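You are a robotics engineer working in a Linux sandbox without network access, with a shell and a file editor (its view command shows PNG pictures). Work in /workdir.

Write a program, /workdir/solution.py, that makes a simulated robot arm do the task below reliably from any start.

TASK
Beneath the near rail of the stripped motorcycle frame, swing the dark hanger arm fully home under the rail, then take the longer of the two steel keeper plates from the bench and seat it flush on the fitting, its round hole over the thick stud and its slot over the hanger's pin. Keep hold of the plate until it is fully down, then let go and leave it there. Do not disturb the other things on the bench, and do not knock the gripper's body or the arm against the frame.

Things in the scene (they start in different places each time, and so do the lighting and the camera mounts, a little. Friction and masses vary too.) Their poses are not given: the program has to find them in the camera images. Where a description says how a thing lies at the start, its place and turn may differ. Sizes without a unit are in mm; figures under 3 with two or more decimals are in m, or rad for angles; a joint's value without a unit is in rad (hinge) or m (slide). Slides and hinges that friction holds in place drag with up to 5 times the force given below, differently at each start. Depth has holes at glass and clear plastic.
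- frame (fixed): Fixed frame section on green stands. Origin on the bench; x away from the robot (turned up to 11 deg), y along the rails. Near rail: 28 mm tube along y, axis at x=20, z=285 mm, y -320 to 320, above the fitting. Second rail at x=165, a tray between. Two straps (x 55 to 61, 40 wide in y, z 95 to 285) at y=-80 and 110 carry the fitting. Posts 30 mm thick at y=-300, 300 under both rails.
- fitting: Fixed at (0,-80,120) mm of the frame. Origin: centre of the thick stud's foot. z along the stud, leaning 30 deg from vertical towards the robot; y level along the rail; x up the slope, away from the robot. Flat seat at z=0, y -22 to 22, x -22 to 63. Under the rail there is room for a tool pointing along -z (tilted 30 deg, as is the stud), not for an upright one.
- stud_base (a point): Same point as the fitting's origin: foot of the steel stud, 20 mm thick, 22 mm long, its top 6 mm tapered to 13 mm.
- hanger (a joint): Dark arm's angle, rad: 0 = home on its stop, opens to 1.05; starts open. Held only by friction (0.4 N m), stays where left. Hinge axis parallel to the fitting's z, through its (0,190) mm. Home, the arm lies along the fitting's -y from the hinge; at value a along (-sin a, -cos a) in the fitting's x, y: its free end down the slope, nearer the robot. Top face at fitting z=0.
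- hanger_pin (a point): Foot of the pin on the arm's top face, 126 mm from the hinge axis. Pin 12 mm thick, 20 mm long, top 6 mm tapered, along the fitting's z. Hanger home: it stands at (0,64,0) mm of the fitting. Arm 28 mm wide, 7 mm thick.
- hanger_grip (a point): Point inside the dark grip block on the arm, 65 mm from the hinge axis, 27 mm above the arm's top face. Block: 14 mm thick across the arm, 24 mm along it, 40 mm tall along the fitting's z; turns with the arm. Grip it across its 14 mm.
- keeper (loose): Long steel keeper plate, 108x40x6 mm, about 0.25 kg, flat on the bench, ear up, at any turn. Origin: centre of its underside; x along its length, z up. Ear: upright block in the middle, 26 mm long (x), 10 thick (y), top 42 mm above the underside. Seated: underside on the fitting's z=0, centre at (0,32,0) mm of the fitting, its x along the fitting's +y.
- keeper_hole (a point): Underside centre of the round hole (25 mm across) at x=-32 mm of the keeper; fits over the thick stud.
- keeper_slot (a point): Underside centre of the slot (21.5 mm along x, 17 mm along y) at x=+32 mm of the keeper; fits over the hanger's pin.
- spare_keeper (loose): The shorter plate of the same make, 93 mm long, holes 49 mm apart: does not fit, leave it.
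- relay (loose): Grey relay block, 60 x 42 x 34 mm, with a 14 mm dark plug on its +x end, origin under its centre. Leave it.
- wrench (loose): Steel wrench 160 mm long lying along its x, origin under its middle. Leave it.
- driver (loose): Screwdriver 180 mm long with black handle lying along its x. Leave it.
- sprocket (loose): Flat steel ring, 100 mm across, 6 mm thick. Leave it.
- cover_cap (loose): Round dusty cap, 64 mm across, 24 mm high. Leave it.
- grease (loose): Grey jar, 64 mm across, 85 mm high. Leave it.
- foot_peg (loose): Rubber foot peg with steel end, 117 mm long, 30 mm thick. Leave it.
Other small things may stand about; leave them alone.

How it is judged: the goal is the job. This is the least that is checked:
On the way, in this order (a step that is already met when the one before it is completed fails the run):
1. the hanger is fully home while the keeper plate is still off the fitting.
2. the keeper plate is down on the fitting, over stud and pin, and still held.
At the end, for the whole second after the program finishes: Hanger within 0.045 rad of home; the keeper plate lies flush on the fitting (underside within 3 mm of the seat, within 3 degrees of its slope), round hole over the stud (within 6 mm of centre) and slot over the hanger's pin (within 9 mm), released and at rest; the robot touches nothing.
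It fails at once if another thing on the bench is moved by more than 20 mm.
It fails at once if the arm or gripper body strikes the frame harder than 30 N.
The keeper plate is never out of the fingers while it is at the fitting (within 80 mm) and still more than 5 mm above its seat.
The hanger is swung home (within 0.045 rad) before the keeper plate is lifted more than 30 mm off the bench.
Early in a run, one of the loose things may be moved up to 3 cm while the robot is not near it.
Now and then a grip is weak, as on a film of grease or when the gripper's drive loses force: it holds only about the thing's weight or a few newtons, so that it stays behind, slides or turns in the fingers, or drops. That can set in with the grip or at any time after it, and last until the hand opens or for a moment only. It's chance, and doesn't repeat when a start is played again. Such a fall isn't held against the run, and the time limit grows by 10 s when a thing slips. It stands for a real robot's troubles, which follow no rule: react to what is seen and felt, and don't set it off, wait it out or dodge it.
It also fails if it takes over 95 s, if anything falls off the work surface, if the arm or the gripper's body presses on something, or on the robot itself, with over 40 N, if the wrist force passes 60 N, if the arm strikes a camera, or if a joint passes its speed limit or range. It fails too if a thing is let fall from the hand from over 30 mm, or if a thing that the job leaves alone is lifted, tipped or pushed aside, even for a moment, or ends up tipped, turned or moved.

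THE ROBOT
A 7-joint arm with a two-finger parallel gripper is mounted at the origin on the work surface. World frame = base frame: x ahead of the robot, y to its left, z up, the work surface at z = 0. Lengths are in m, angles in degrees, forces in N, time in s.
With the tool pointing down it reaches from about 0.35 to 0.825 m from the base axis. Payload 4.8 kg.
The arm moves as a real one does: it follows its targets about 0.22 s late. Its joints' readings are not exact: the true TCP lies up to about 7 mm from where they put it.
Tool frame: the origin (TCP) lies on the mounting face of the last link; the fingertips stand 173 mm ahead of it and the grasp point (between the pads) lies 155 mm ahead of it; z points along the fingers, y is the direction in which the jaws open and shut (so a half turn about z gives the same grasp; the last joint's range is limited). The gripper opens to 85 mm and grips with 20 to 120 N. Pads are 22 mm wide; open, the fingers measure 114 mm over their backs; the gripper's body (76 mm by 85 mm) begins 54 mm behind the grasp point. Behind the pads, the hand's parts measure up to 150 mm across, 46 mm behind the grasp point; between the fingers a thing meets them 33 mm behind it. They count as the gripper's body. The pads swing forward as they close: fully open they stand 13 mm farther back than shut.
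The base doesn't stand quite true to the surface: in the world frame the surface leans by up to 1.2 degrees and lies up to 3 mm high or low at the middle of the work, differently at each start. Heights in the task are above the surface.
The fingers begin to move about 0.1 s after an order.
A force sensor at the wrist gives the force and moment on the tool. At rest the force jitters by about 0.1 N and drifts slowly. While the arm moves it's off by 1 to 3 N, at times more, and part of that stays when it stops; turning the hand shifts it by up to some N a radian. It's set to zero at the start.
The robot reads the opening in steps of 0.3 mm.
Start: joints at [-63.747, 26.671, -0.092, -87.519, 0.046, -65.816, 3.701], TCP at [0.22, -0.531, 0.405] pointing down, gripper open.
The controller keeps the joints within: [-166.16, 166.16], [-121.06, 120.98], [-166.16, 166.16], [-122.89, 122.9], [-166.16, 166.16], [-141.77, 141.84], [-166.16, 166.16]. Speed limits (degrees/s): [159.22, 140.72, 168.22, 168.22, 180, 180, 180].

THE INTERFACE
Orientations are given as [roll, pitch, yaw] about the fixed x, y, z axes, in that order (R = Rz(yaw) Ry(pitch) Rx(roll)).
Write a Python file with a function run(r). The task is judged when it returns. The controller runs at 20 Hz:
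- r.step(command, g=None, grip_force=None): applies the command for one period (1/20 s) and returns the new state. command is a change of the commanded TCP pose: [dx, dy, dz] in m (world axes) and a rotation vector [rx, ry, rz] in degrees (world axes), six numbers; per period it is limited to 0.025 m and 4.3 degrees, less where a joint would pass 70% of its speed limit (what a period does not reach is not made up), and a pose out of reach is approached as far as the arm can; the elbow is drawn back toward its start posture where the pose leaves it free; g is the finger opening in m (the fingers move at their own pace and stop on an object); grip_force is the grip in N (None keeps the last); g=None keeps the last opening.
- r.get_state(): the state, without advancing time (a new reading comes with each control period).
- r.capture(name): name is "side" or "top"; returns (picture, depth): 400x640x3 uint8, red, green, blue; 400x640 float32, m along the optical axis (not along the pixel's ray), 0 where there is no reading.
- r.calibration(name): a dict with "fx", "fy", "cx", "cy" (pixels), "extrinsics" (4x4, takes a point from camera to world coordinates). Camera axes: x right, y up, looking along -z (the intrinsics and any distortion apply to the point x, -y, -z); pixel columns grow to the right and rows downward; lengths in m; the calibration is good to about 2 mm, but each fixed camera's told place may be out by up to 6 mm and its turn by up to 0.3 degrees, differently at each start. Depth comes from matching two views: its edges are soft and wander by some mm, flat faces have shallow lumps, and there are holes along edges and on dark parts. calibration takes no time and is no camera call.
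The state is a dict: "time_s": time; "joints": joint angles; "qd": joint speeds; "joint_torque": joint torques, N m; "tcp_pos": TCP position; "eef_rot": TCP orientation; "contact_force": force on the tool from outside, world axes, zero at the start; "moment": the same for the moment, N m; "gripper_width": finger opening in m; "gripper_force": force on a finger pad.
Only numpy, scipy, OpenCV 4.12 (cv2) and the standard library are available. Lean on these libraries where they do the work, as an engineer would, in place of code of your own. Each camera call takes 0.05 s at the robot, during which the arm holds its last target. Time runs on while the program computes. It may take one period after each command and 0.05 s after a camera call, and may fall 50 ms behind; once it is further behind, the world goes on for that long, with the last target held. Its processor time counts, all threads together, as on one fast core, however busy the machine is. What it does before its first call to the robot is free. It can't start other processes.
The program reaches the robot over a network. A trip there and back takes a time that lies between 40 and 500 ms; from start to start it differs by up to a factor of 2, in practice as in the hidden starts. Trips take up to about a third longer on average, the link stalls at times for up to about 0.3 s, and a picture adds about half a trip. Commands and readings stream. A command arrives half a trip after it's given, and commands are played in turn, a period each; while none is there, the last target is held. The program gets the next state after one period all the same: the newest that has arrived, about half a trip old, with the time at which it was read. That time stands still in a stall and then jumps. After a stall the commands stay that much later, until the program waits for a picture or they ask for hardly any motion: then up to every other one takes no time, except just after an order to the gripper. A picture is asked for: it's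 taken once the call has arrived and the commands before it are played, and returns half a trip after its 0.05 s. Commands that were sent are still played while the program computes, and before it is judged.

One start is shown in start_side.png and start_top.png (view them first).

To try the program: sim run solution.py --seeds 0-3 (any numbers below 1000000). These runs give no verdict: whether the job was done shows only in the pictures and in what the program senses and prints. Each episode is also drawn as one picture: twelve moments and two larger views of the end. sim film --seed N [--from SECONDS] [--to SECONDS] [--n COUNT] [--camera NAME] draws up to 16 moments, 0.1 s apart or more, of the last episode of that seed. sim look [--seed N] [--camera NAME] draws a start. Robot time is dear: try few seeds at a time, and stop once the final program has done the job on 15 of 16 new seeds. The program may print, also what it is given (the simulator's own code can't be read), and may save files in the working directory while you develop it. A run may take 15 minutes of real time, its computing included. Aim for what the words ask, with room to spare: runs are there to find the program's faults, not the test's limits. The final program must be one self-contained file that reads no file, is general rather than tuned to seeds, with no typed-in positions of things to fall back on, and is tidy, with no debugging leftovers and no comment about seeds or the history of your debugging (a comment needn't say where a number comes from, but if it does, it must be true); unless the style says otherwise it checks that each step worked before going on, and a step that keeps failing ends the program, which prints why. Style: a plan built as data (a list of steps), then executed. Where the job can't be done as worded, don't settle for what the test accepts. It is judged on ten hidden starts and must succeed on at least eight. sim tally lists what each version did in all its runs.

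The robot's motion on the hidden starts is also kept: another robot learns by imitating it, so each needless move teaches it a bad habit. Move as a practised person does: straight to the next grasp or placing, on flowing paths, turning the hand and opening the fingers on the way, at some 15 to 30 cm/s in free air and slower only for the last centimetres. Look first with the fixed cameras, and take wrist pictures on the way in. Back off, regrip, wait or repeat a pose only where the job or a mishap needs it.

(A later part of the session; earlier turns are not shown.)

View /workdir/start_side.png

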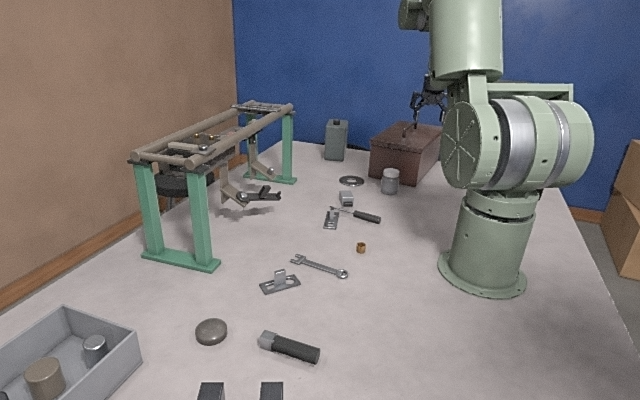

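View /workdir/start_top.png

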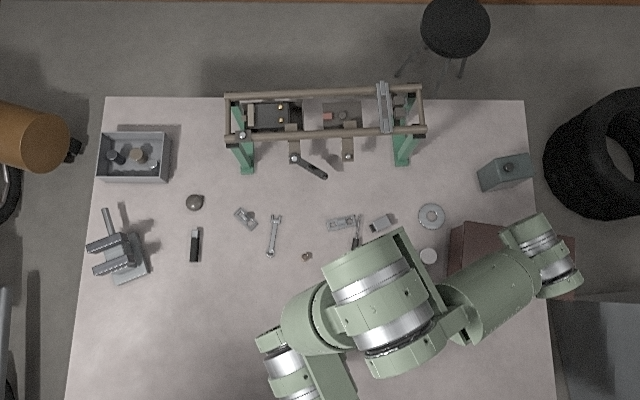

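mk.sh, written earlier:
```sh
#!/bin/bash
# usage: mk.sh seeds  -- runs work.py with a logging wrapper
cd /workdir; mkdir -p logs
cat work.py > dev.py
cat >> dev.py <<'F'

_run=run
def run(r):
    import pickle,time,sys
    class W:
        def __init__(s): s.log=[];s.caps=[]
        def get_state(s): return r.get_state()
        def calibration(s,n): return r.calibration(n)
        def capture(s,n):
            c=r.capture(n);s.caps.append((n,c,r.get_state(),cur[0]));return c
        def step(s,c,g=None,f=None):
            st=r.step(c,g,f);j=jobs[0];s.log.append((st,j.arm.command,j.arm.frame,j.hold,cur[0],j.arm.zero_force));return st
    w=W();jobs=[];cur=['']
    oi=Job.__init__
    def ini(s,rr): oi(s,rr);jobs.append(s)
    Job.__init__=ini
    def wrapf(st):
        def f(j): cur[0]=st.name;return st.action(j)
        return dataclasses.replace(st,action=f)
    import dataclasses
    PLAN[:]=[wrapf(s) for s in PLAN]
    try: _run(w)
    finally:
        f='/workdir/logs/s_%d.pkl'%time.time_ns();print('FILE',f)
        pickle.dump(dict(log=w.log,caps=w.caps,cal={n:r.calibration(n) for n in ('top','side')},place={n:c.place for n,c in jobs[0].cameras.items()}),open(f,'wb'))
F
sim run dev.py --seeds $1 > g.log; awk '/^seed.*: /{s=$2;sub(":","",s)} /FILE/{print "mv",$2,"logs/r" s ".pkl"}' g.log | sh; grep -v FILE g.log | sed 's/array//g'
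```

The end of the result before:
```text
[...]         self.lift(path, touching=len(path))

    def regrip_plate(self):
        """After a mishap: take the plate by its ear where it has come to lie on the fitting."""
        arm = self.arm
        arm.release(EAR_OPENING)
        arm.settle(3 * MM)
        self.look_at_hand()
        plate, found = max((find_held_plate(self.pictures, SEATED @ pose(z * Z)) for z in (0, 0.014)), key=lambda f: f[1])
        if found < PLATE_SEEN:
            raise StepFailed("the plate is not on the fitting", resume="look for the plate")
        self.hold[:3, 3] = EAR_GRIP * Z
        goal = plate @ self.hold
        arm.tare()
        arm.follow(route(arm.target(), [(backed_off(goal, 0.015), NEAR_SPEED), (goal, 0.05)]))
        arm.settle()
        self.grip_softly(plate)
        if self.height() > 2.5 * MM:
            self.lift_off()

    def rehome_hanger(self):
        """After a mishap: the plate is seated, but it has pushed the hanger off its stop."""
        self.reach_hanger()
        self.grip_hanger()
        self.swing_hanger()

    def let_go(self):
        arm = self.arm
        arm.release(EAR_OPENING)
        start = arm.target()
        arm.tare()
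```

```bash
cd /workdir && sed -n 862,905p work.py; echo ......; sed -n 1190,1270p work.py; cat mk.sh dev.py ed.py t10.py t12.py; sim tally | tail -30
```

```text

def block_grasp(angle):
    """The hand on the grip block.

    It leans a little towards the hinge, which keeps the wrist away from the arm's base, and is
    skewed so that the pushing pad bears on the block's outer end, where the leverage is best.
    """
    skewed = hanger_pose(angle) @ pose((0, -GRIP_RADIUS - 3 * MM, BLOCK_GRIP), 1.5 * DEG * Z)
    return skewed @ pose(turn=-12 * DEG * X) @ pose(turn=90 * DEG * Z) @ DOWN


def ear_grasp(half_turns, lean=0.0):
    """The hand on the ear, in the plate's coordinates; it may lean in the plane of the pads."""
    return pose(EAR_GRIP * Z, lean * Y) @ pose(turn=half_turns * np.pi * Z) @ DOWN


class Job:
    def __init__(self, robot):
        self.robot = robot
        self.cameras = {name: Camera(robot.calibration(name)) for name in ("top", "side")}
        self.arm = None
        self.pictures = []
        self.link_error = 6 * MM     # to be expected between the cameras and the arm's readings
        self.hanger = None       # the hanger's angle
        self.plates = []
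        self.slack = 0           # periods for which the pads have felt nothing
        self.hold = None         # the hand's pose in the held plate's coordinates

    # -- looking

    def look(self, count=1):
        """Take pictures with both cameras; returns them with the tool's pose at the time of each."""
        views = []
        for name, camera in self.cameras.items():
            captures = [self.robot.capture(name) for _ in range(count)]
            self.arm.state = self.robot.get_state()
            views.append((Picture(camera, captures), self.arm.actual() @ inv(TOOL_TO_GRASP)))
        self.pictures = [picture for picture, _ in views]
        return views

    def look_at_hand(self):
        """Take pictures and, if the hand shows in them, correct the link between the frame and the arm's readings."""
        offset = find_hand(self.look(), self.link_error)
        if offset is not None:
......
    def rehome_hanger(self):
        """After a mishap: the plate is seated, but it has pushed the hanger off its stop."""
        self.reach_hanger()
        self.grip_hanger()
        self.swing_hanger()

    def let_go(self):
        arm = self.arm
        arm.release(EAR_OPENING)
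        start = arm.target()
        arm.tare()
        arm.follow(route(start, [(backed_off(start, 0.04), 0.14), (shifted(backed_off(start, 0.07), -0.015 * X), 0.2)]))

    def check_result(self):
        self.look()
        plate, found = find_held_plate(self.pictures, SEATED)
        d = inv(SEATED) @ plate  #DBG
        print("end", (d[:3, 3] / MM).round(1), Rotation.from_matrix(d[:3, :3]).as_rotvec(degrees=True).round(1), round(found, 2), round(find_hanger(self.pictures), 3))  #DBG
        if found < PLATE_SEEN or (inv(SEATED) @ plate)[2, 3] > 4 * MM or angle_between(plate, SEATED) > 7 * DEG:
            raise StepFailed("the plate does not lie flush on the fitting", resume="regrip at the fitting")
        self.hanger = find_hanger(self.pictures)
        if self.hanger > 0.035:
            raise StepFailed("the hanger has come off its stop", resume="bring the hanger back")


@dataclass(frozen=True)
class Step:
    name: str
    action: object
    retry_from: str = None       # the step to go back to when this one fails; by default, itself
    mishap_only: bool = False    # skipped unless another step goes back to it


PLAN = [
    Step("survey the bench", Job.survey),
    Step("look for the hanger", Job.look_for_hanger, mishap_only=True),
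    Step("reach the hanger", Job.reach_hanger, retry_from="look for the hanger"),
    Step("grip the hanger", Job.grip_hanger, retry_from="look for the hanger"),
    Step("swing the hanger home", Job.swing_hanger, retry_from="look for the hanger"),
    Step("check the hanger", Job.check_hanger),
    Step("look for the plate", Job.look_for_plate, mishap_only=True),
    Step("reach the plate", Job.reach_plate, retry_from="look for the plate"),
    Step("grip the plate", Job.grip_plate, retry_from="look for the plate"),
    Step("carry the plate", Job.carry_plate),
    Step("regrip at the fitting", Job.regrip_plate, mishap_only=True),
    Step("aim the plate", Job.aim_plate),
    Step("seat the plate", Job.seat_plate, retry_from="aim the plate"),
    Step("bring the hanger back", Job.rehome_hanger, mishap_only=True),
    Step("let go", Job.let_go),
    Step("check the result", Job.check_result),
]
MAX_FAILURES = 4


def run(r):
    job = Job(r)
    names = [step.name for step in PLAN]
    failures = dict.fromkeys(names, 0)
    index = 0
    while index < len(PLAN):
        step = PLAN[index]
        try:
            print(f"[{r.get_state()['time_s']:.2f}] {step.name}")  #DBG
            step.action(job)
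        except StepFailed as failure:
            failures[step.name] += 1
            print(f"{step.name}: {failure}")
            if failures[step.name] >= MAX_FAILURES:
                print(f"Stopping: '{step.name}' keeps failing.")
                return
            index = names.index(failure.resume or step.retry_from or step.name)
        else:
            index += 1
            while index < len(PLAN) and PLAN[index].mishap_only:
                index += 1
    print("The hanger is home and the plate is seated.")
#!/bin/bash
# usage: mk.sh seeds  -- runs work.py with a logging wrapper
cd /workdir; mkdir -p logs
cat work.py > dev.py
cat >> dev.py <<'F'

_run=run
def run(r):
    import pickle,time,sys
    class W:
        def __init__(s): s.log=[];s.caps=[]
        def get_state(s): return r.get_state()
        def calibration(s,n): return r.calibration(n)
        def capture(s,n):
            c=r.capture(n);s.caps.append((n,c,r.get_state(),cur[0]));return c
        def step(s,c,g=None,f=None):
            st=r.step(c,g,f);j=jobs[0];s.log.append((st,j.arm.command,j.arm.frame,j.hold,cur[0],j.arm.zero_force));return st
    cal={n:r.calibration(n) for n in ('top','side')};w=W();jobs=[];cur=['']
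    oi=Job.__init__
    def ini(s,rr): oi(s,rr);jobs.append(s)
    Job.__init__=ini
    def wrapf(st):
        def f(j): cur[0]=st.name;return st.action(j)
        return dataclasses.replace(st,action=f)
    import dataclasses
    PLAN[:]=[wrapf(s) for s in PLAN]
    try: _run(w)
    finally:
        f='/workdir/logs/s_%d.pkl'%time.time_ns();print('FILE',f)
        pickle.dump(dict(log=w.log,caps=w.caps,cal=cal,place={n:c.place for n,c in jobs[0].cameras.items()}),open(f,'wb'))
F
sim run dev.py --seeds $1 > g.log; awk '/^seed.*: /{s=$2;sub(":","",s)} /FILE/{print "mv",$2,"logs/r" s ".pkl"}' g.log | sh; grep -v FILE g.log | sed 's/array//g'
"""Swing the hanger home, then seat the long keeper plate over the stud and the hanger's pin.

Both cameras are registered on the frame, and all poses are 4x4 matrices in the frame's
coordinates (metres, radians) unless their name says otherwise.  The link between those
coordinates and the arm's own readings is measured by finding the hand in the pictures.
"""
import itertools
from collections import deque
from dataclasses import dataclass

import cv2
import numpy as np
from numpy.linalg import inv, norm
from scipy import ndimage
from scipy.optimize import least_squares
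from scipy.spatial.transform import Rotation

cv2.setNumThreads(1)
MM = 1e-3
DEG = np.pi / 180
X, Y, Z = np.eye(3)


class StepFailed(Exception):
    """A step did not have its effect; `resume` names the step to take up again."""

    def __init__(self, why, resume=None):
        super().__init__(why)
        self.resume = resume


# ---------------------------------------------------------------- geometry

def pose(position=(0, 0, 0), turn=(0, 0, 0)):
    T = np.eye(4)
    T[:3, :3] = cv2.Rodrigues(np.array(turn, float))[0]
    T[:3, 3] = position
    return T


def flat_pose(x, y, yaw):
    return pose((x, y, 0), yaw * Z)


def shifted(T, offset):
    return pose(offset) @ T


def apply(T, points):
    return points @ T[:3, :3].T + T[:3, 3]


def angle_between(A, B):
    return Rotation.from_matrix(A[:3, :3].T @ B[:3, :3]).magnitude()


def wrap(angle):
    return (angle + np.pi) % (2 * np.pi) - np.pi


def box(low, high):
    """An axis-aligned box, given in mm."""
    return np.array([low, high]) * MM


def box_distance(points, b):
    q = np.maximum(b[0] - points, points - b[1])
    return norm(np.maximum(q, 0), axis=-1) + np.minimum(q.max(-1), 0)


def box_corners(b):
    return np.array(list(itertools.product(*b.T)))


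def box_face(b, axis, side):
    corners = box_corners(b)
    return corners[corners[:, axis] == b[side, axis]][[0, 1, 3, 2]]


def circle(centre, radius, count=16):
    t = np.arange(count) * 2 * np.pi / count
    return centre + radius * np.c_[np.cos(t), np.sin(t), 0 * t]


FITTING = pose((0, -80 * MM, 120 * MM), -30 * DEG * Y)
SEATED = FITTING @ pose(32 * MM * Y, 90 * DEG * Z)
RAIL_X, RAIL_Z, RAIL_RADIUS, RAIL_END = (20 * MM, 165 * MM), 285 * MM, 14 * MM, 320 * MM
POSTS = [box((x - 15, y - 15, 10), (x + 15, y + 15, 265)) for x in (20, 165) for y in (-300, 300)]
STRAPS = [box((55, y - 20, 95), (61, y + 20, 285)) for y in (-80, 110)]
SEAT = box((-22, -22, -8), (63, 22, 0))                  # in the fitting

# The hanger's own coordinates: origin on the hinge, the arm along -y.
HANGER_ARM = box((-14, -132, -7), (14, 0, 0))
HANGER_BLOCK = box((-7, -77, 0), (7, -53, 40))
GRIP_RADIUS = 65 * MM

LONG, SHORT = 108 * MM, 93 * MM
PLATE_WIDTH, PLATE_THICK = 40 * MM, 6 * MM
EAR = box((-13, -5, 6), (13, 5, 42))

# The hand, in the tool frame: (radius, from z, to z).
WRIST_TUBE = (31 * MM, -105 * MM, -32 * MM)
GRIPPER_BODY = (37 * MM, 6 * MM, 42 * MM)
FLANGE_RADIUS = 26 * MM
TOOL_TO_GRASP = pose(155 * MM * Z)


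def hanger_pose(angle):
    return FITTING @ pose(190 * MM * Y, -angle * Z)


def frame_distance(points):
    """Signed distance to the rails, posts, straps and seat."""
    x, y, z = points.T
    rails = [np.maximum(np.hypot(x - rx, z - RAIL_Z) - RAIL_RADIUS, abs(y) - RAIL_END) for rx in RAIL_X]
    boxes = [box_distance(points, b) for b in POSTS + STRAPS]
    return np.min(rails + boxes + [box_distance(apply(inv(FITTING), points), SEAT)], axis=0)


def hanger_distance(points, angle):
    local = apply(inv(hanger_pose(angle)), points)
    return np.minimum(box_distance(local, HANGER_ARM), box_distance(local, HANGER_BLOCK))


def plate_openings(length):
    """Outlines of the round hole and of the slot, on the plate's top face."""
    half = length / 2 - 22 * MM
    hole = circle(np.array([-half, 0, PLATE_THICK]), 12.5 * MM)
    corners = np.array([[-1, -1, 0], [1, -1, 0], [1, 1, 0], [-1, 1, 0]])
    return hole, corners * [10.75 * MM, 8.5 * MM, 0] + [half, 0, PLATE_THICK]


def plate_slab(length):
    return np.array([[-length / 2, -PLATE_WIDTH / 2, 0], [length / 2, PLATE_WIDTH / 2, PLATE_THICK]])


# ---------------------------------------------------------------- pictures and edge fitting

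class Camera:
    """A fixed camera; `place` takes camera to world coordinates until it is registered on the frame."""

    def __init__(self, calibration):
        self.focal = np.array([calibration["fx"], -calibration["fy"]])
        self.centre = np.array([calibration["cx"], calibration["cy"]])
        self.place = np.array(calibration["extrinsics"], float)

    def eye(self, T=np.eye(4)):
        """The camera's position in the coordinates of a thing at pose T."""
        return apply(inv(T), self.place[:3, 3])

    def project(self, points):
        p = (points - self.place[:3, 3]) @ self.place[:3, :3]
        return self.centre - self.focal * p[..., :2] / p[..., 2:], -p[..., 2]


class Picture:
    """The mean of one or more captures of a still scene."""

    def __init__(self, camera, captures):
        self.camera = camera
        self.rgb = sum(c[0].astype(np.float32) for c in captures) / len(captures)
        readings = sum((c[1] > 0).astype(np.float32) for c in captures)
        self.depth = sum(c[1] for c in captures) / np.maximum(readings, 1)
        self.nearest = cv2.erode(np.where(self.depth > 0, self.depth, np.float32(9)), np.ones((3, 3)))
        self.tone = np.log(self.rgb + 12)
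        self.soft_tone = cv2.GaussianBlur(self.tone, (0, 0), 0.6)

    def cloud(self, stride=1):
        """Points of the depth image, as an image; NaN where there is no reading."""
        depth = self.depth[::stride, ::stride]
        depth = np.where(depth > 0, depth, np.nan)
        u = (np.arange(0, self.depth.shape[1], stride) - self.camera.centre[0]) / self.camera.focal[0]
        v = (np.arange(0, self.depth.shape[0], stride) - self.camera.centre[1]) / self.camera.focal[1]
        return apply(self.camera.place, np.dstack([u * depth, v[:, None] * depth, -depth]))

    def points(self, stride=1):
        points = self.cloud(stride).reshape(-1, 3)
        return points[np.isfinite(points[:, 0])]

    @staticmethod
    def sample(image, pixels, mode=cv2.INTER_LINEAR):
        return cv2.remap(image, pixels.astype(np.float32), None, mode, borderMode=cv2.BORDER_REPLICATE)

    def sees(self, points, slack=0.025):
        """Whether the points are in view, with nothing in front of them."""
        pixels, depth = self.camera.project(points)
        inside = ((pixels > 2) & (pixels < np.array(self.depth.shape[::-1]) - 3)).all(1)
        return inside & (self.sample(self.nearest, pixels[None], cv2.INTER_NEAREST)[0] > depth - slack)

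    def edge_normals(self, edges):
        a, b = self.camera.project(edges[:, 0])[0], self.camera.project(edges[:, 1])[0]
        along = (b - a) / (norm(b - a, axis=1, keepdims=True) + 1e-9)
        return a, along[:, ::-1] * [1, -1]

    def contrast(self, pixels, normals):
        """Change of tone across one pixel, along the normals."""
        step = self.sample(self.soft_tone, pixels + normals / 2) - self.sample(self.soft_tone, pixels - normals / 2)
        return np.sqrt(np.einsum("ijk,ijk->ij", step, step) / 3)

    def match_edges(self, edges, reach):
        """For each model edge point: the nearest strong edge across it, its normal, and a weight."""
        pixels, normals = self.edge_normals(edges)
        offsets = np.arange(-reach - 0.25, reach + 0.3, 0.25)
        strength = self.contrast(pixels[:, None] + offsets[:, None] * normals[:, None], normals[:, None])
        before, middle, after = strength[:, :-2], strength[:, 1:-1], strength[:, 2:]
        peaks = middle * (middle >= before) * (middle > after) * np.exp(-0.5 * (offsets[1:-1] / reach) ** 2)
        best = np.arange(len(edges)), peaks.argmax(1)
        bend = np.minimum(before[best] - 2 * middle[best] + after[best], -1e-6)
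        offset = offsets[1:-1][best[1]] + 0.25 * np.clip((before[best] - after[best]) / (2 * bend), -0.5, 0.5)
        return pixels + offset[:, None] * normals, normals, np.clip((peaks[best] - 0.02) / 0.06, 0, 1)


def line_edges(a, b, spacing):
    """Edge points along a line; each is a pair: the point, and one a little further along."""
    count = max(1, round(norm(b - a) / spacing))
    points = a + np.outer((np.arange(count) + 0.5) / count, b - a)
    return np.stack([points, points + (b - a) / norm(b - a) * MM], 1)
< truncated lines 371-1222 >
...0
        at_fitting = norm(T[:3, 3] - SEATED[:3, 3]) < 0.07
        raise StepFailed("the plate slipped out of the fingers",
                         resume="regrip at the fitting" if at_fitting else "look for the plate")

    def hand_over_seat(self, height, offset=(0, 0, 0)):
        return SEATED @ pose(height * Z + offset) @ self.hold

    def lift(self, path, touching):
        """Follow a path with the plate, tightening the grip once it is off what it lay on."""
        self.arm.follow(path[:8], touching=8)
        self.arm.follow(path[8:], 0.0, watch=self.watch_plate, touching=touching)
        self.arm.settle(3 * MM, self.watch_plate)

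    def carry_plate(self):
        arm = self.arm
        start = arm.target()
        plate = np.c_[apply(inv(self.hold), PLATE_SPHERES[:, :3]), PLATE_SPHERES[:, 3]]
        leave = [(backed_off(start, 0.015), NEAR_SPEED), (backed_off(start, 0.065), 0.18)]
        arrive = [(self.hand_over_seat(HOVER + 0.02, 0.02 * Y), FREE_SPEED), (self.hand_over_seat(HOVER), NEAR_SPEED)]
        path = travel(start, leave, arrive, np.vstack([HAND_SPHERES, plate]), self.hanger, arm.base())
        self.lift(path, touching=arm.lag)

    def height(self):
        """Of the held plate over its seat."""
        return (inv(SEATED) @ self.arm.actual() @ inv(self.hold))[2, 3]

    def measure_hold(self):
        """See how the plate sits in the fingers; if it is hidden, it is taken to sit as before."""
        self.look_at_hand()
        self.watch_plate()
        hand = self.arm.actual()
        plate, found = find_held_plate(self.pictures, hand @ inv(self.hold))
        d = self.hold @ inv(hand) @ plate  #DBG
        print("held", (d[:3, 3] / MM).round(1), Rotation.from_matrix(d[:3, :3]).as_rotvec(degrees=True).round(1), round(found, 2))  #DBG
        if found >= PLATE_SEEN:
            self.hold = inv(plate) @ hand

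    def aim_plate(self):
        """Small offsets are taken out on the way down; a plate that has slid or turned is levelled first."""
        arm = self.arm
        for _ in range(2):
            self.measure_hold()
            start, goal = arm.target(), self.hand_over_seat(HOVER)
            if norm(goal[:3, 3] - start[:3, 3]) < 0.009 and angle_between(start, goal) < 5 * DEG:
                return
            arm.follow(route(start, [(goal, 0.06)], turn_speed=25 * DEG), watch=self.watch_plate)
            arm.settle(watch=self.watch_plate)

    def seat_plate(self):
        """Lower the plate along the stud, keeping it centred and yielding to the tapers, until it bears on the seat."""
        arm = self.arm
        arm.tare()
        height, trim, stalled, waited = min(STUD_LENGTH + 0.008, self.height()), np.zeros(3), 0, 0
        lead_in = route(arm.target(), [(self.hand_over_seat(height), 0.04), (self.hand_over_seat(height - 0.004), 0.02)])
        lead_in = lead_in[:-5] if height > STUD_LENGTH else []
        arm.follow(lead_in, EAR_EASE_TO, watch=self.watch_plate)
        height = (inv(SEATED) @ arm.target() @ inv(self.hold))[2, 3]
        while stalled < 12:
            self.watch_plate()
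            force = arm.force() @ SEATED[:3, :3]
            *aside, reached = (inv(SEATED) @ arm.actual() @ inv(self.hold))[:3, 3]
            if reached < 2 * MM and force[2] > 8:
                arm.step(self.hand_over_seat(reached, trim), EAR_OPENING)
                print("seat", round(reached / MM, 1), (trim / MM).round(1), force.round(1))  #DBG
                return
            if reached < -4 * MM or height < -0.012:
                break
            if norm(force[:2]) > 4:
                trim[:2] += PERIOD * 0.004 * force[:2] / norm(force[:2])
            elif force[2] < 4:
                trim[:2] -= PERIOD * 0.6 * np.array(aside)
            if force[2] > 12:
                height, stalled = max(height, reached), stalled + 1
            elif abs(height - STUD_LENGTH) < 3 * MM and norm(aside) > 3 * MM and waited < 16:
                waited += 1
            elif arm.fresh:
                speed = np.interp(height / MM, (0, 4, 12, 15, 22, 26), (0.007, 0.024, 0.024, 0.014, 0.014, 0.022))
                height -= PERIOD * (speed if force[2] < 6 else 0.005)
            arm.step(self.hand_over_seat(height, trim))
        for _ in range(arm.lag):
            arm.step(self.hand_over_seat(reached + MM, trim))
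        self.measure_hold()
        if self.height() > 2.5 * MM:
            self.lift_off()
            self.doubt_heading()
            raise StepFailed("the plate did not go down on the seat")

    def doubt_heading(self):
        """The slot does not pass over the stud: when misses outweigh what was seen, turn the plate end for end."""
        keeper = self.keeper()
        if abs(keeper.heading) > 15:
            keeper.heading = np.sign(keeper.heading) * 15
            return
        keeper.heading = -np.copysign(30, keeper.heading)
        self.hold = pose(turn=np.pi * Z) @ self.hold
        raise StepFailed("the plate may be the wrong way round", resume="carry the plate")

    def lift_off(self):
        start = self.arm.target()
        path = route(start, [(shifted(start, (HOVER - self.height()) * FITTING[:3, 2]), 0.06)])
        self.lift(path, touching=len(path))

    def regrip_plate(self):
        """After a mishap: take the plate by its ear where it has come to lie on the fitting."""
        arm = self.arm
        arm.release(EAR_OPENING)
        arm.settle(3 * MM)
        self.look_at_hand()
        plate, found = max((find_held_plate(self.pictures, SEATED @ pose(z * Z)) for z in (0, 0.014)), key=lambda f: f[1])
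        if found < PLATE_SEEN:
            raise StepFailed("the plate is not on the fitting", resume="look for the plate")
        self.hold[:3, 3] = EAR_GRIP * Z
        goal = plate @ self.hold
        arm.tare()
        arm.follow(route(arm.target(), [(backed_off(goal, 0.015), NEAR_SPEED), (goal, 0.05)]))
        arm.settle()
        self.grip_softly(plate)
        if self.height() > 2.5 * MM:
            self.lift_off()

    def rehome_hanger(self):
        """After a mishap: the plate is seated, but it has pushed the hanger off its stop."""
        self.reach_hanger()
        self.grip_hanger()
        self.swing_hanger()

    def let_go(self):
        arm = self.arm
        arm.release(EAR_OPENING)
        start = arm.target()
        arm.tare()
        arm.follow(route(start, [(backed_off(start, 0.04), 0.14), (shifted(backed_off(start, 0.07), -0.015 * X), 0.2)]))

    def check_result(self):
        self.look()
        plate, found = find_held_plate(self.pictures, SEATED)
        d = inv(SEATED) @ plate  #DBG
        print("end", (d[:3, 3] / MM).round(1), Rotation.from_matrix(d[:3, :3]).as_rotvec(degrees=True).round(1), round(found, 2), round(find_hanger(self.pictures), 3))  #DBG
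        if found < PLATE_SEEN or (inv(SEATED) @ plate)[2, 3] > 4 * MM or angle_between(plate, SEATED) > 7 * DEG:
            raise StepFailed("the plate does not lie flush on the fitting", resume="regrip at the fitting")
        self.hanger = find_hanger(self.pictures)
        if self.hanger > 0.035:
            raise StepFailed("the hanger has come off its stop", resume="bring the hanger back")


@dataclass(frozen=True)
class Step:
    name: str
    action: object
    retry_from: str = None       # the step to go back to when this one fails; by default, itself
    mishap_only: bool = False    # skipped unless another step goes back to it


PLAN = [
    Step("survey the bench", Job.survey),
    Step("look for the hanger", Job.look_for_hanger, mishap_only=True),
    Step("reach the hanger", Job.reach_hanger, retry_from="look for the hanger"),
    Step("grip the hanger", Job.grip_hanger, retry_from="look for the hanger"),
    Step("swing the hanger home", Job.swing_hanger, retry_from="look for the hanger"),
    Step("check the hanger", Job.check_hanger),
    Step("look for the plate", Job.look_for_plate, mishap_only=True),
    Step("reach the plate", Job.reach_plate, retry_from="look for the plate"),
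    Step("grip the plate", Job.grip_plate, retry_from="look for the plate"),
    Step("carry the plate", Job.carry_plate),
    Step("regrip at the fitting", Job.regrip_plate, mishap_only=True),
    Step("aim the plate", Job.aim_plate),
    Step("seat the plate", Job.seat_plate, retry_from="aim the plate"),
    Step("bring the hanger back", Job.rehome_hanger, mishap_only=True),
    Step("let go", Job.let_go),
    Step("check the result", Job.check_result),
]
MAX_FAILURES = 4


def run(r):
    job = Job(r)
    names = [step.name for step in PLAN]
    failures = dict.fromkeys(names, 0)
    index = 0
    while index < len(PLAN):
        step = PLAN[index]
        try:
            print(f"[{r.get_state()['time_s']:.2f}] {step.name}")  #DBG
            step.action(job)
        except StepFailed as failure:
            failures[step.name] += 1
            print(f"{step.name}: {failure}")
            if failures[step.name] >= MAX_FAILURES:
                print(f"Stopping: '{step.name}' keeps failing.")
                return
            index = names.index(failure.resume or step.retry_from or step.name)
        else:
            index += 1
            while index < len(PLAN) and PLAN[index].mishap_only:
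                index += 1
    print("The hanger is home and the plate is seated.")

_run=run
def run(r):
    import pickle,time,sys
    class W:
        def __init__(s): s.log=[];s.caps=[]
        def get_state(s): return r.get_state()
        def calibration(s,n): return r.calibration(n)
        def capture(s,n):
            c=r.capture(n);s.caps.append((n,c,r.get_state(),cur[0]));return c
        def step(s,c,g=None,f=None):
            st=r.step(c,g,f);j=jobs[0];s.log.append((st,j.arm.command,j.arm.frame,j.hold,cur[0],j.arm.zero_force));return st
    cal={n:r.calibration(n) for n in ('top','side')};w=W();jobs=[];cur=['']
    oi=Job.__init__
    def ini(s,rr): oi(s,rr);jobs.append(s)
    Job.__init__=ini
    def wrapf(st):
        def f(j): cur[0]=st.name;return st.action(j)
        return dataclasses.replace(st,action=f)
    import dataclasses
    PLAN[:]=[wrapf(s) for s in PLAN]
    try: _run(w)
    finally:
        f='/workdir/logs/s_%d.pkl'%time.time_ns();print('FILE',f)
        pickle.dump(dict(log=w.log,caps=w.caps,cal=cal,place={n:c.place for n,c in jobs[0].cameras.items()}),open(f,'wb'))
import re
class Ed:
    def __init__(s): s.s=open('work.py').read()
    def r(s,a,b):
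        assert s.s.count(a)==1,(s.s.count(a),a); s.s=s.s.replace(a,b)
    def f(s,name,new):
        m=re.search(r'^( *)def '+name+r'\(.*?(?=\n+(?:\1(?:def |@|# --)|[^ \n]))',s.s,re.S|re.M); assert m,name
        s.s=s.s[:m.start()]+new.strip('\n')+s.s[m.end():]
    def w(s): open('work.py','w').write(s.s)
from sh import *
import work
np.set_printoptions(precision=1,suppress=True,linewidth=200)
def cases():
  for seed in (12,14,20,29,30,31,32,33,34,35,36,37,1023):
    d,P=pics(seed);ps=[(p,s) for name,n,p,s in P if name=='aim the plate'][:2]
    L=d['log'];k=[i for i,l in enumerate(L) if l[4] in('seat the plate','aim the plate')][0];fr=L[k][2];hold0=L[k-1][3]
    rd=lambda s:inv(fr)@pose(s['tcp_pos'],Rotation.from_euler('xyz',s['eef_rot'],degrees=True).as_rotvec())@TOOL_TO_GRASP
    hand=rd(ps[1][1]);exp=hand@inv(hold0)
    last=[l for l in L if l[4]=='seat the plate'];fr=last[-1][2]
    true=inv(SEATED)@rd(last[-1][0])@inv(hold0)
    yield seed,[p for p,_ in ps],exp,-true[:3,3]*1e3
if __name__=='__main__':
  tiles=[]
  for seed,ps,exp,true in cases():
    T,f=find_held_plate(ps,exp);e=inv(exp)@T;T2,f2=find_held_plate(ps[1:],exp);e2=inv(exp)@T2
    print(seed,'touch',true,'both',e[:3,3]*1e3,round(f,2),'side',e2[:3,3]*1e3,round(f2,2))
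    p=ps[1];u,v=p.camera.project(exp[:3,3])[0].round();w=48;S=8
    a=cv2.getRectSubPix(p.rgb[...,::-1].copy(),(w,w),(u-.5,v-.5));a=cv2.resize(a*170/np.percentile(a,80),None,fx=S,fy=S,interpolation=cv2.INTER_CUBIC).clip(0,255).astype('u1')
    for TT,col in ((T2,(0,0,255)),):
        E=np.vstack([plate_edges(LONG,p.camera.eye(TT),4*MM),box_edges(plate_slab(LONG),p.camera.eye(TT),4*MM)])
        for q in p.camera.project(apply(TT,E[:,0]))[0]: cv2.circle(a,tuple(((q-[u-w/2,v-w/2]+.5)*S).astype(int)),1,col,-1)
    cv2.putText(a,str(seed),(2,14),0,.5,(0,255,255));tiles.append(a)
  while len(tiles)%5: tiles.append(tiles[0]*0)
  cv2.imwrite('pics/a.png',np.vstack([np.hstack(tiles[k:k+5]) for k in range(0,len(tiles),5)]))
from t10 import *
def edges_for(picture, T):
    eye = picture.camera.eye(T)
    lower = box_edges(plate_slab(LONG), eye, 4 * MM, axes=(0, 1))
    edges = np.vstack([plate_edges(LONG, eye, 4 * MM), lower[lower[:, 0, 2] < MM]])
    return edges[abs(edges[:, 0, 0]) > 0.016]
for seed,ps,exp,true in cases():
  for P in (ps,ps[1:]):
    ip=lambda x,z,pitch:exp@pose((x,0,z+EAR_GRIP),pitch*Y)@pose(-EAR_GRIP*Z)
    pitches=np.arange(-36,37,3)*DEG;slides=np.mgrid[-6:7,0:1,-10:4].reshape(3,-1).T*2*MM
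    sets=[np.array([apply(ip(0,0,q),edges_for(p,exp)) for q in pitches]) for p in P]
    S=outline_scores(P,sets,slides@exp[:3,:3].T,.035)
    m=(abs(slides[:,2])<.001);h0=S[12][m];i,j=np.unravel_index(S.argmax(),S.shape)
    S2=S-.03*np.log1p((norm(slides,axis=1)/.008)**2+(pitches[:,None]/(6*DEG))**2);i2,j2=np.unravel_index(S2.argmax(),S.shape)
    print(seed,len(P),true,(h0*100).round().astype(int),'best',round(S.max()*100),slides[j,::2]*1e3,round(pitches[i]/DEG),'pen',round(S[i2,j2]*100),slides[j2,::2]*1e3,round(pitches[i2]/DEG),int(ps[1].rgb.mean()))
version 1, grab.py: 2 runs, on seeds 0-1; peak wrist force 0 N, highest fall 0 mm, largest shift of a thing to be left alone 0 mm
version 2, grab.py: 10 runs, on seeds 2-11; peak wrist force 0 N, highest fall 0 mm, largest shift of a thing to be left alone 0 mm
version 3, probe.py: 1 runs, on seeds 3; peak wrist force 1 N, highest fall 0 mm, largest shift of a thing to be left alone 0 mm
version 4, grab.py: 28 runs, on seeds 12-39; peak wrist force 0 N, highest fall 0 mm, largest shift of a thing to be left alone 0 mm
version 5, dev.py: 1 runs, on seeds 23; peak wrist force 60 N, highest fall 0 mm, largest shift of a thing to be left alone 0 mm
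version 6, dev.py: 1 runs, on seeds 23; peak wrist force 61 N, highest fall 0 mm, largest shift of a thing to be left alone 0 mm
version 7, dev.py: 1 runs, on seeds 23; peak wrist force 50 N, highest fall 0 mm, largest shift of a thing to be left alone 1 mm
version 8, dev.py: 2 runs, on seeds 30-31; peak wrist force 28 N, highest fall 0 mm, largest shift of a thing to be left alone 0 mm
version 9, dev.py: 4 runs, on seeds 30-33; peak wrist force 42 N, highest fall 0 mm, largest shift of a thing to be left alone 0 mm
version 10, dev.py: 4 runs, on seeds 34-37; peak wrist force 44 N, highest fall 0 mm, largest shift of a thing to be left alone 0 mm
version 11, dev.py: 4 runs, on seeds 12,14,20,29; peak wrist force 52 N, highest fall 0 mm, largest shift of a thing to be left alone 0 mm
The program as it stands hasn't run.
```

```bash
cd /workdir && cat lg.py; cat > t13.py <<'F'
import pickle,sys
from work import *
for seed in (12,14,20,29,34,35,36,37):
    d=pickle.load(open(f'logs/r{seed}.pkl','rb'));L=[l for l in d['log'] if l[4]=='swing the hanger home']
    out=[]
    for st,cmd,fr,hold,_,z in L:
        a=inv(fr)@pose(st['tcp_pos'],Rotation.from_euler('xyz',st['eef_rot'],degrees=True).as_rotvec())@TOOL_TO_GRASP
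        c=inv(fr)@cmd@TOOL_TO_GRASP
        ang=lambda T:(lambda x,y,_:np.arctan2(-x,-y))(*apply(inv(hanger_pose(0)),T[:3,3]))
        F=(st['contact_force']-z)@fr[:3,:3];r=ang(a)+BLOCK_PLAY
        out.append('%d/%d:%d(%d)'%(ang(c)*1e3+15,r*1e3,-F@hanger_pose(r)[:3,0],norm(F)))
    print(seed,' '.join(out));print()
F
OMP_NUM_THREADS=1 python3 t13.py; OMP_NUM_THREADS=1 python3 t12.py
```

```text
import sys,pickle
from work import *
np.set_printoptions(precision=1,suppress=True,linewidth=200,formatter={'float':lambda v:f'{v:6.1f}'})
d=pickle.load(open(f'logs/r{sys.argv[1]}.pkl','rb'));t0,t1=map(float,sys.argv[2:4]);k=int(sys.argv[4]) if len(sys.argv)>4 else 1
for s,cmd,fr,hold,name,z in d['log'][::k]:
    if not t0<=s['time_s']<=t1: continue
    A=inv(fr)@pose(s['tcp_pos'],Rotation.from_euler('xyz',s['eef_rot'],degrees=True).as_rotvec())@TOOL_TO_GRASP;C=inv(fr)@cmd@TOOL_TO_GRASP
    F=(s['contact_force']-z)@fr[:3,:3]
    if 'hanger' in name:
        f=lambda T:(lambda p:np.array([np.arctan2(-p[0],-p[1])*65,np.hypot(*p[:2])*1e3,p[2]*1e3]))(apply(inv(hanger_pose(0)),T[:3,3]));a,c=f(A),f(C);F=F@hanger_pose(a[0]/65)[:3,:3]
    elif name[:3] in('sea','aim','let'): a,c=[(inv(SEATED)@T@inv(hold))[:3,3]*1e3 for T in (A,C)];F=F@SEATED[:3,:3]
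    else: a,c=A[:3,3]*1e3,C[:3,3]*1e3
    print(f"{s['time_s']:5.2f} {name[:7]:7}",c,a,'F',F,'M',s['moment']*10,f"w{s['gripper_width']*1e3:.1f} {s['gripper_force']:.0f} e{angle_between(A,C)/DEG:.1f}",s['joints'].round().astype(int))
12 666/629:-10(14) 659/629:-10(14) 644/629:-9(13) 621/628:-6(9) 591/626:-4(6) 554/625:-4(4) 511/624:-3(4) 469/613:0(0) 426/594:14(18) 384/576:14(23) 341/556:15(23) 299/521:15(21) 256/471:15(21) 214/433:15(21) 177/380:15(21) 147/335:14(22) 123/292:15(24) 104/251:15(24) 89/214:15(24) 76/188:15(23) 64/155:14(23) 53/132:14(23) 44/115:14(22) 40/95:14(23) 36/80:14(23) 33/68:14(23) 31/59:14(21) 28/54:14(21) 26/50:14(21) 23/48:13(21) 19/45:13(21) 16/42:13(20) 14/39:13(21) 11/37:13(21) 9/34:13(20) 6/31:13(20) 4/31:12(19) 1/32:9(14) 0/32:10(16) -3/33:10(16) -5/34:9(14) -8/34:9(14) -10/35:9(14) -13/36:9(14) -15/36:9(14) -18/37:8(12) -20/37:9(13) -23/37:9(13) -25/37:11(15) -28/35:13(15) -30/34:13(15) -33/32:13(15) -35/30:13(15) -38/27:13(15) -40/24:13(15) -43/22:12(15) -45/20:12(15) -48/17:12(15) -50/15:12(15) -53/12:13(15) -55/10:12(15) -58/7:13(15) -60/5:13(15) -63/3:13(15) -65/0:13(15) -68/-1:13(15) -70/-2:16(19) -73/-2:16(19) -75/-2:17(21) -78/-2:19(23) -5/-2:20(24) -5/-1:17(21) -5/0:0(0) -5/-3:0(1) 50/36:-6(8) 46/37:-7(9) 42/36:-5(8) 38/36:-4(7) 36/36:-4(6) 33/35:-3(5) 31/35:-2(3) 28/34:-1(2) 26/33:0(0) 23/33:0(0) 21/32:0(0) 18/31:0(0) 16/29:0(0) 13/27:0(0) 11/25:0(0) 8/22:0(0) 6/14:0(0) 3/8:0(0) 1/4:2(2) -1/4:3(3) -3/4:4(5) -6/4:6(8) 4/4:7(9) 4/4:7(9) 4/5:6(8) 4/5:6(8) 4/-4:0(0)

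14 806/778:4(6) 799/777:5(6) 784/777:5(7) 761/777:7(9) 731/777:10(13) 694/769:9(12) 651/757:9(12) 609/737:10(13) 566/704:11(11) 524/664:12(12) 481/621:14(14) 439/578:15(16) 396/536:13(17) 354/495:13(18) 311/454:13(18) 269/420:13(19) 228/371:13(19) 200/329:14(19) 179/289:13(18) 161/254:13(18) 146/224:13(18) 132/198:13(17) 118/175:12(17) 105/155:12(17) 92/139:12(16) 82/123:11(16) 73/110:11(16) 66/97:11(15) 60/87:11(14) 55/79:10(14) 50/76:9(13) 45/76:10(13) 40/76:10(13) 34/77:9(13) 28/78:9(12) 22/79:8(11) 16/80:7(10) 10/81:7(10) 4/81:7(10) -2/82:7(9) -8/83:7(9) -14/84:7(9) -20/84:7(9) -27/84:10(13) -33/81:10(13) -40/77:10(13) -46/67:10(12) -51/61:10(13) -54/56:10(13) -58/52:10(13) -60/48:10(13) -63/45:10(13) -66/42:10(13) -68/39:10(13) -71/37:10(13) -73/37:10(13) -76/32:13(16) -76/33:13(17) -78/33:13(16) -81/33:14(18) -83/33:15(19) -86/32:16(21) -88/32:17(22) -91/32:18(21) -93/32:19(21) -96/32:20(22) -98/32:21(23) -101/33:22(24) -103/33:23(25) -106/33:24(26) -108/33:25(27) -111/33:26(28) -113/33:26(29) -116/33:27(32) -118/33:28(35) -121/33:28(37) -123/33:29(40) -126/33:30(43) -128/33:30(46) -131/33:31(49) -58/33:31(53) -58/33:31(51) -58/29:10(13) -58/-7:0(1) -58/-46:0(0)

20 679/630:-9(12) 671/634:-9(12) 656/639:-8(12) 634/642:-8(12) 604/640:-4(6) 566/636:0(0) 524/627:0(0) 481/605:10(11) 439/580:10(13) 396/538:10(14) 354/507:10(12) 311/467:9(13) 269/426:9(13) 226/377:8(12) 191/341:9(12) 163/292:9(12) 138/258:8(12) 119/220:8(12) 109/182:8(12) 100/158:7(11) 92/136:8(11) 83/120:7(11) 75/107:7(11) 67/98:7(10) 59/91:6(9) 52/82:6(8) 46/76:6(7) 42/75:6(9) 37/76:5(8) 32/77:4(6) 27/80:2(3) 21/82:0(0) 14/82:0(1) 7/75:5(6) 0/70:6(6) -4/63:6(6) -8/56:6(6) -11/51:5(6) -14/45:5(6) -16/41:5(6) -19/38:5(6) -21/34:5(6) -24/31:5(6) -26/28:6(6) -29/25:5(6) -31/23:5(6) -34/20:5(6) -36/17:5(6) -39/15:5(6) -41/13:5(5) -44/10:5(6) -46/8:5(6) -49/5:5(5) -51/3:5(5) -54/1:5(6) -56/0:6(7) -59/-1:8(9) -61/0:9(10) -64/0:10(11) -66/-1:11(13) -69/-1:12(14) -1/-1:13(16) -1/0:12(15) -1/-11:-1(2) -1/-25:-2(3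)

29 530/539:0(0) 523/533:0(0) 508/526:0(0) 485/522:10(12) 455/522:11(16) 418/518:13(19) 375/511:13(19) 333/494:14(20) 290/451:14(21) 248/402:15(21) 207/352:18(26) 175/312:19(28) 150/255:19(25) 137/210:19(22) 128/173:18(23) 121/144:17(25) 115/121:17(25) 108/104:17(25) 100/91:17(25) 97/81:17(23) 92/72:16(21) 87/66:17(21) 83/60:16(21) 80/55:16(21) 77/54:14(22) 75/54:9(13) 71/54:7(9) 68/55:1(1) 64/57:0(2) 61/56:0(2) 56/57:0(2) 52/56:0(2) 48/56:2(4) 45/56:3(6) 42/56:3(6) 38/56:3(6) 35/56:5(7) 31/56:7(10) 27/56:9(12) 23/56:10(12) 20/55:11(13) 16/55:12(13) 12/52:12(14) 9/49:12(14) 6/45:12(14) 4/41:12(14) 1/39:12(14) 0/35:12(14) -3/32:12(14) -5/29:12(14) -8/27:12(14) -10/25:12(14) -13/22:12(14) -15/20:12(14) -18/17:12(14) -20/14:12(14) -23/12:12(14) -25/10:14(16) -28/10:14(17) -30/11:15(18) -33/10:16(20) -35/10:17(21) 10/10:18(21) 10/11:17(21) 10/5:0(3) 10/-8:0(3)

34 705/723:10(14) 697/722:12(17) 682/719:13(18) 659/712:13(18) 630/702:13(19) 592/684:14(20) 550/665:16(21) 507/651:16(22) 464/618:18(20) 422/579:18(19) 379/536:19(19) 337/498:19(20) 294/450:19(21) 254/408:18(21) 221/349:19(23) 194/291:19(22) 174/247:18(23) 161/216:18(26) 150/185:18(25) 139/155:17(24) 128/136:17(25) 119/121:17(25) 110/111:17(24) 102/100:17(24) 95/91:16(23) 88/83:17(23) 83/77:16(23) 78/74:14(21) 73/74:10(15) 69/74:6(9) 63/74:4(6) 57/74:2(3) 51/75:0(1) 46/73:5(6) 40/73:6(8) 35/73:6(9) 29/72:11(15) 24/72:11(14) 19/72:13(14) 14/71:13(14) 8/67:14(14) 3/62:13(14) 0/57:14(15) -4/51:14(15) -7/46:13(14) -10/42:13(14) -12/37:13(14) -15/34:13(14) -17/30:13(14) -20/27:13(14) -22/24:13(14) -25/22:13(14) -27/19:13(14) -30/18:16(17) -32/18:16(17) -35/18:17(17) -37/17:19(19) -40/17:20(21) 17/17:21(21) 17/17:22(23) 17/8:-2(2) 17/-11:0(1)

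35 519/496:0(0) 512/500:0(0) 497/503:0(0) 474/507:0(0) 444/508:-3(5) 407/507:-4(6) 364/502:0(0) 322/481:0(0) 279/462:10(15) 237/427:12(16) 199/380:12(17) 169/329:12(17) 146/275:11(14) 128/249:12(12) 115/210:11(13) 102/181:11(13) 91/154:11(12) 80/131:11(12) 70/110:11(12) 62/95:11(11) 56/78:11(11) 51/66:11(11) 48/58:11(12) 46/48:11(12) 43/43:11(11) 41/42:10(11) 38/43:9(10) 36/44:7(8) 33/45:5(6) 29/47:3(3) 26/48:1(2) 22/51:0(1) 19/59:1(1) 15/59:1(1) 10/51:1(1) 5/47:10(14) 2/47:8(11) 0/48:7(9) -2/48:9(12) -5/48:10(14) -8/48:11(14) -11/46:10(13) -15/43:10(12) -18/40:10(12) -21/37:10(12) -23/35:10(12) -26/31:11(12) -28/29:11(13) -31/27:11(13) -33/24:11(12) -36/22:11(13) -38/19:11(13) -41/16:11(13) -43/14:11(13) -46/11:11(13) -48/9:11(13) -51/7:11(13) -53/4:11(12) -56/3:13(15) -58/4:13(16) -61/4:14(16) -63/4:15(18) -66/4:16(19) 4/4:17(20) 4/4:18(21) 4/3:19(22) 4/-14:3(3) 4/-38:1(1)

36 822/846:0(0) 822/835:0(0) 807/830:0(0) 784/826:0(0) 754/823:0(0) 717/821:0(0) 674/818:0(0) 632/815:4(5) 589/810:9(11) 547/795:10(12) 504/776:9(12) 462/753:10(13) 419/728:10(13) 377/686:10(13) 334/647:10(12) 292/608:9(14) 249/568:10(15) 207/527:10(15) 164/485:11(15) 122/443:11(15) 83/408:11(16) 51/359:12(16) 24/317:11(16) 2/274:10(14) -15/233:11(15) -29/192:10(15) -42/153:11(15) -52/118:10(14) -59/86:10(14) -63/60:10(14) -65/37:10(14) -68/20:11(14) -70/7:22(29) -73/7:28(34) 0/7:33(40) 0/7:35(44) 0/7:36(45) 0/8:36(46) 0/9:33(43) 0/11:22(29) 0/-7:0(0) 0/-33:0(0)

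37 635/579:6(8) 628/581:1(2) 613/582:0(1) 590/582:0(0) 560/579:5(6) 523/576:14(18) 480/571:12(16) 438/555:13(16) 395/525:13(15) 353/488:14(15) 310/451:14(19) 270/414:14(19) 237/376:14(19) 209/336:13(18) 185/299:13(18) 164/270:13(18) 147/234:12(18) 130/207:12(17) 115/183:11(17) 102/163:12(17) 90/146:11(16) 80/132:11(15) 71/120:10(15) 63/111:10(15) 55/103:10(15) 48/98:10(15) 41/97:10(14) 34/97:10(14) 27/98:10(14) 19/99:9(13) 11/100:8(12) 3/101:7(11) -4/102:6(10) -12/102:8(11) -20/98:10(14) -27/92:10(13) -35/85:10(13) -41/77:10(12) -46/69:10(12) -51/63:10(12) -54/57:9(12) -58/52:10(12) -61/47:9(12) -63/42:10(12) -66/38:10(12) -69/35:10(12) -71/31:10(12) -74/27:10(12) -76/24:9(11) -79/20:10(11) -81/17:12(14) -84/17:14(16) -86/17:14(16) -13/17:16(19) -13/16:17(19) -13/2:0(1) -13/-14:-1(2)

12 2 [2.7 2.  2.1] [44 48 48 51 53 57 59 64 64 65 61 55 53] best 66 [4. 0.] -3 pen 66 [4. 2.] 0 72
12 1 [2.7 2.  2.1] [49 52 52 53 48 54 57 57 55 56 54 54 54] best 61 [4. 4.] 18 pen 59 [ 0. -2.] 0 72
14 2 [-2.1  0.3  0.8] [55 55 55 55 54 55 58 58 58 61 60 62 61] best 66 [ 4. -8.] 6 pen 65 [ 2. -8.] 0 84
14 1 [-2.1  0.3  0.8] [59 59 59 59 58 57 57 57 58 61 62 62 62] best 68 [4. 6.] 36 pen 65 [ 2. -8.] 0 84
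20 2 [ 5.9  0.5 -0.3] [48 49 53 54 55 55 56 61 65 65 63 61 58] best 67 [ 6. -2.] 3 pen 67 [ 4. -4.] 0 134
20 1 [ 5.9  0.5 -0.3] [51 54 56 57 57 58 60 63 64 63 60 65 64] best 67 [ 0. -6.] 0 pen 67 [ 0. -6.] 0 134
29 2 [ 3.3 -0.3 -0.1] [47 51 52 53 55 59 63 63 62 60 61 60 61] best 64 [ 0. -2.] -3 pen 64 [ 0. -2.] -3 85
29 1 [ 3.3 -0.3 -0.1] [58 61 61 60 63 66 67 66 65 63 65 63 62] best 69 [6. 4.] 9 pen 69 [-4. -2.] 0 85
30 2 [ 1.7  0.9 -0.5] [51 53 55 56 56 56 62 64 65 64 59 60 61] best 65 [ 6. -4.] 3 pen 65 [4. 0.] 0 125
30 1 [ 1.7  0.9 -0.5] [54 56 56 56 57 58 58 60 61 61 59 57 60] best 66 [ 12. -20.] 15 pen 62 [ 4. -2.] -3 125
31 2 [ 4.3 -1.4  1.5] [52 54 54 57 60 63 66 63 68 66 64 65 64] best 68 [ 12. -20.] -33 pen 68 [2. 0.] -3 127
31 1 [ 4.3 -1.4  1.5] [58 60 59 61 64 67 67 63 68 68 67 65 65] best 70 [8. 2.] 0 pen 69 [4. 2.] -3 127
32 2 [-2.2  1.4 -3. ] [48 48 46 53 58 60 60 55 55 58 58 57 54] best 63 [-4. -8.] -3 pen 63 [ 0. -4.] 0 126
32 1 [-2.2  1.4 -3. ] [45 46 44 47 50 53 54 50 53 55 54 51 50] best 64 [ 12. -20.] -30 pen 62 [-4. -8.] -3 126
33 2 [-0.7  1.3  0.1] [48 48 48 52 56 59 59 58 55 56 56 55 53] best 62 [ 12. -20.] -36 pen 61 [-2. -2.] 0 125
33 1 [-0.7  1.3  0.1] [55 55 56 59 60 61 62 63 62 59 57 55 52] best 68 [-6. -6.] 0 pen 68 [-4. -4.] 0 125
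34 2 [1.4 0.3 1.3] [39 42 44 45 46 47 51 54 51 48 47 44 47] best 55 [2. 4.] 0 pen 54 [2. 0.] 0 138
34 1 [1.4 0.3 1.3] [43 48 48 51 51 48 49 52 51 52 51 49 49] best 60 [10.  2.] -9 pen 60 [10.  2.] -9 138
35 2 [2.4 1.2 0.8] [54 55 54 55 55 58 58 59 60 58 55 54 56] best 62 [8. 4.] 3 pen 60 [4. 0.] 0 127
35 1 [2.4 1.2 0.8] [59 59 59 59 59 61 60 62 61 59 56 57 59] best 63 [-12.  -4.] 12 pen 62 [2. 0.] 0 127
36 2 [5.5 2.6 2.8] [51 52 54 58 58 57 56 63 65 65 64 61 57] best 67 [4. 0.] -3 pen 67 [4. 0.] -3 131
36 1 [5.5 2.6 2.8] [53 54 53 58 59 60 60 59 61 61 62 63 63] best 67 [ 12. -18.] -27 pen 63 [ 4. -4.] 0 131
37 2 [ 11.8  -1.6 -15.4] [42 46 49 51 51 51 48 50 51 51 51 51 49] best 70 [ 12. -16.] -27 pen 70 [ 12. -16.] -27 132
37 1 [ 11.8  -1.6 -15.4] [42 46 49 51 51 51 48 50 51 51 51 51 49] best 70 [ 12. -16.] -27 pen 70 [ 12. -16.] -27 132
1023 2 [8.6 2.3 1.1] [48 48 50 51 54 55 56 57 58 61 62 64 62] best 64 [10.  0.] 0 pen 64 [10.  0.] 0 135
1023 1 [8.6 2.3 1.1] [51 52 53 54 55 56 55 59 62 63 60 66 65] best 66 [10.  0.] 0 pen 65 [ 8. -2.] 0 135
```

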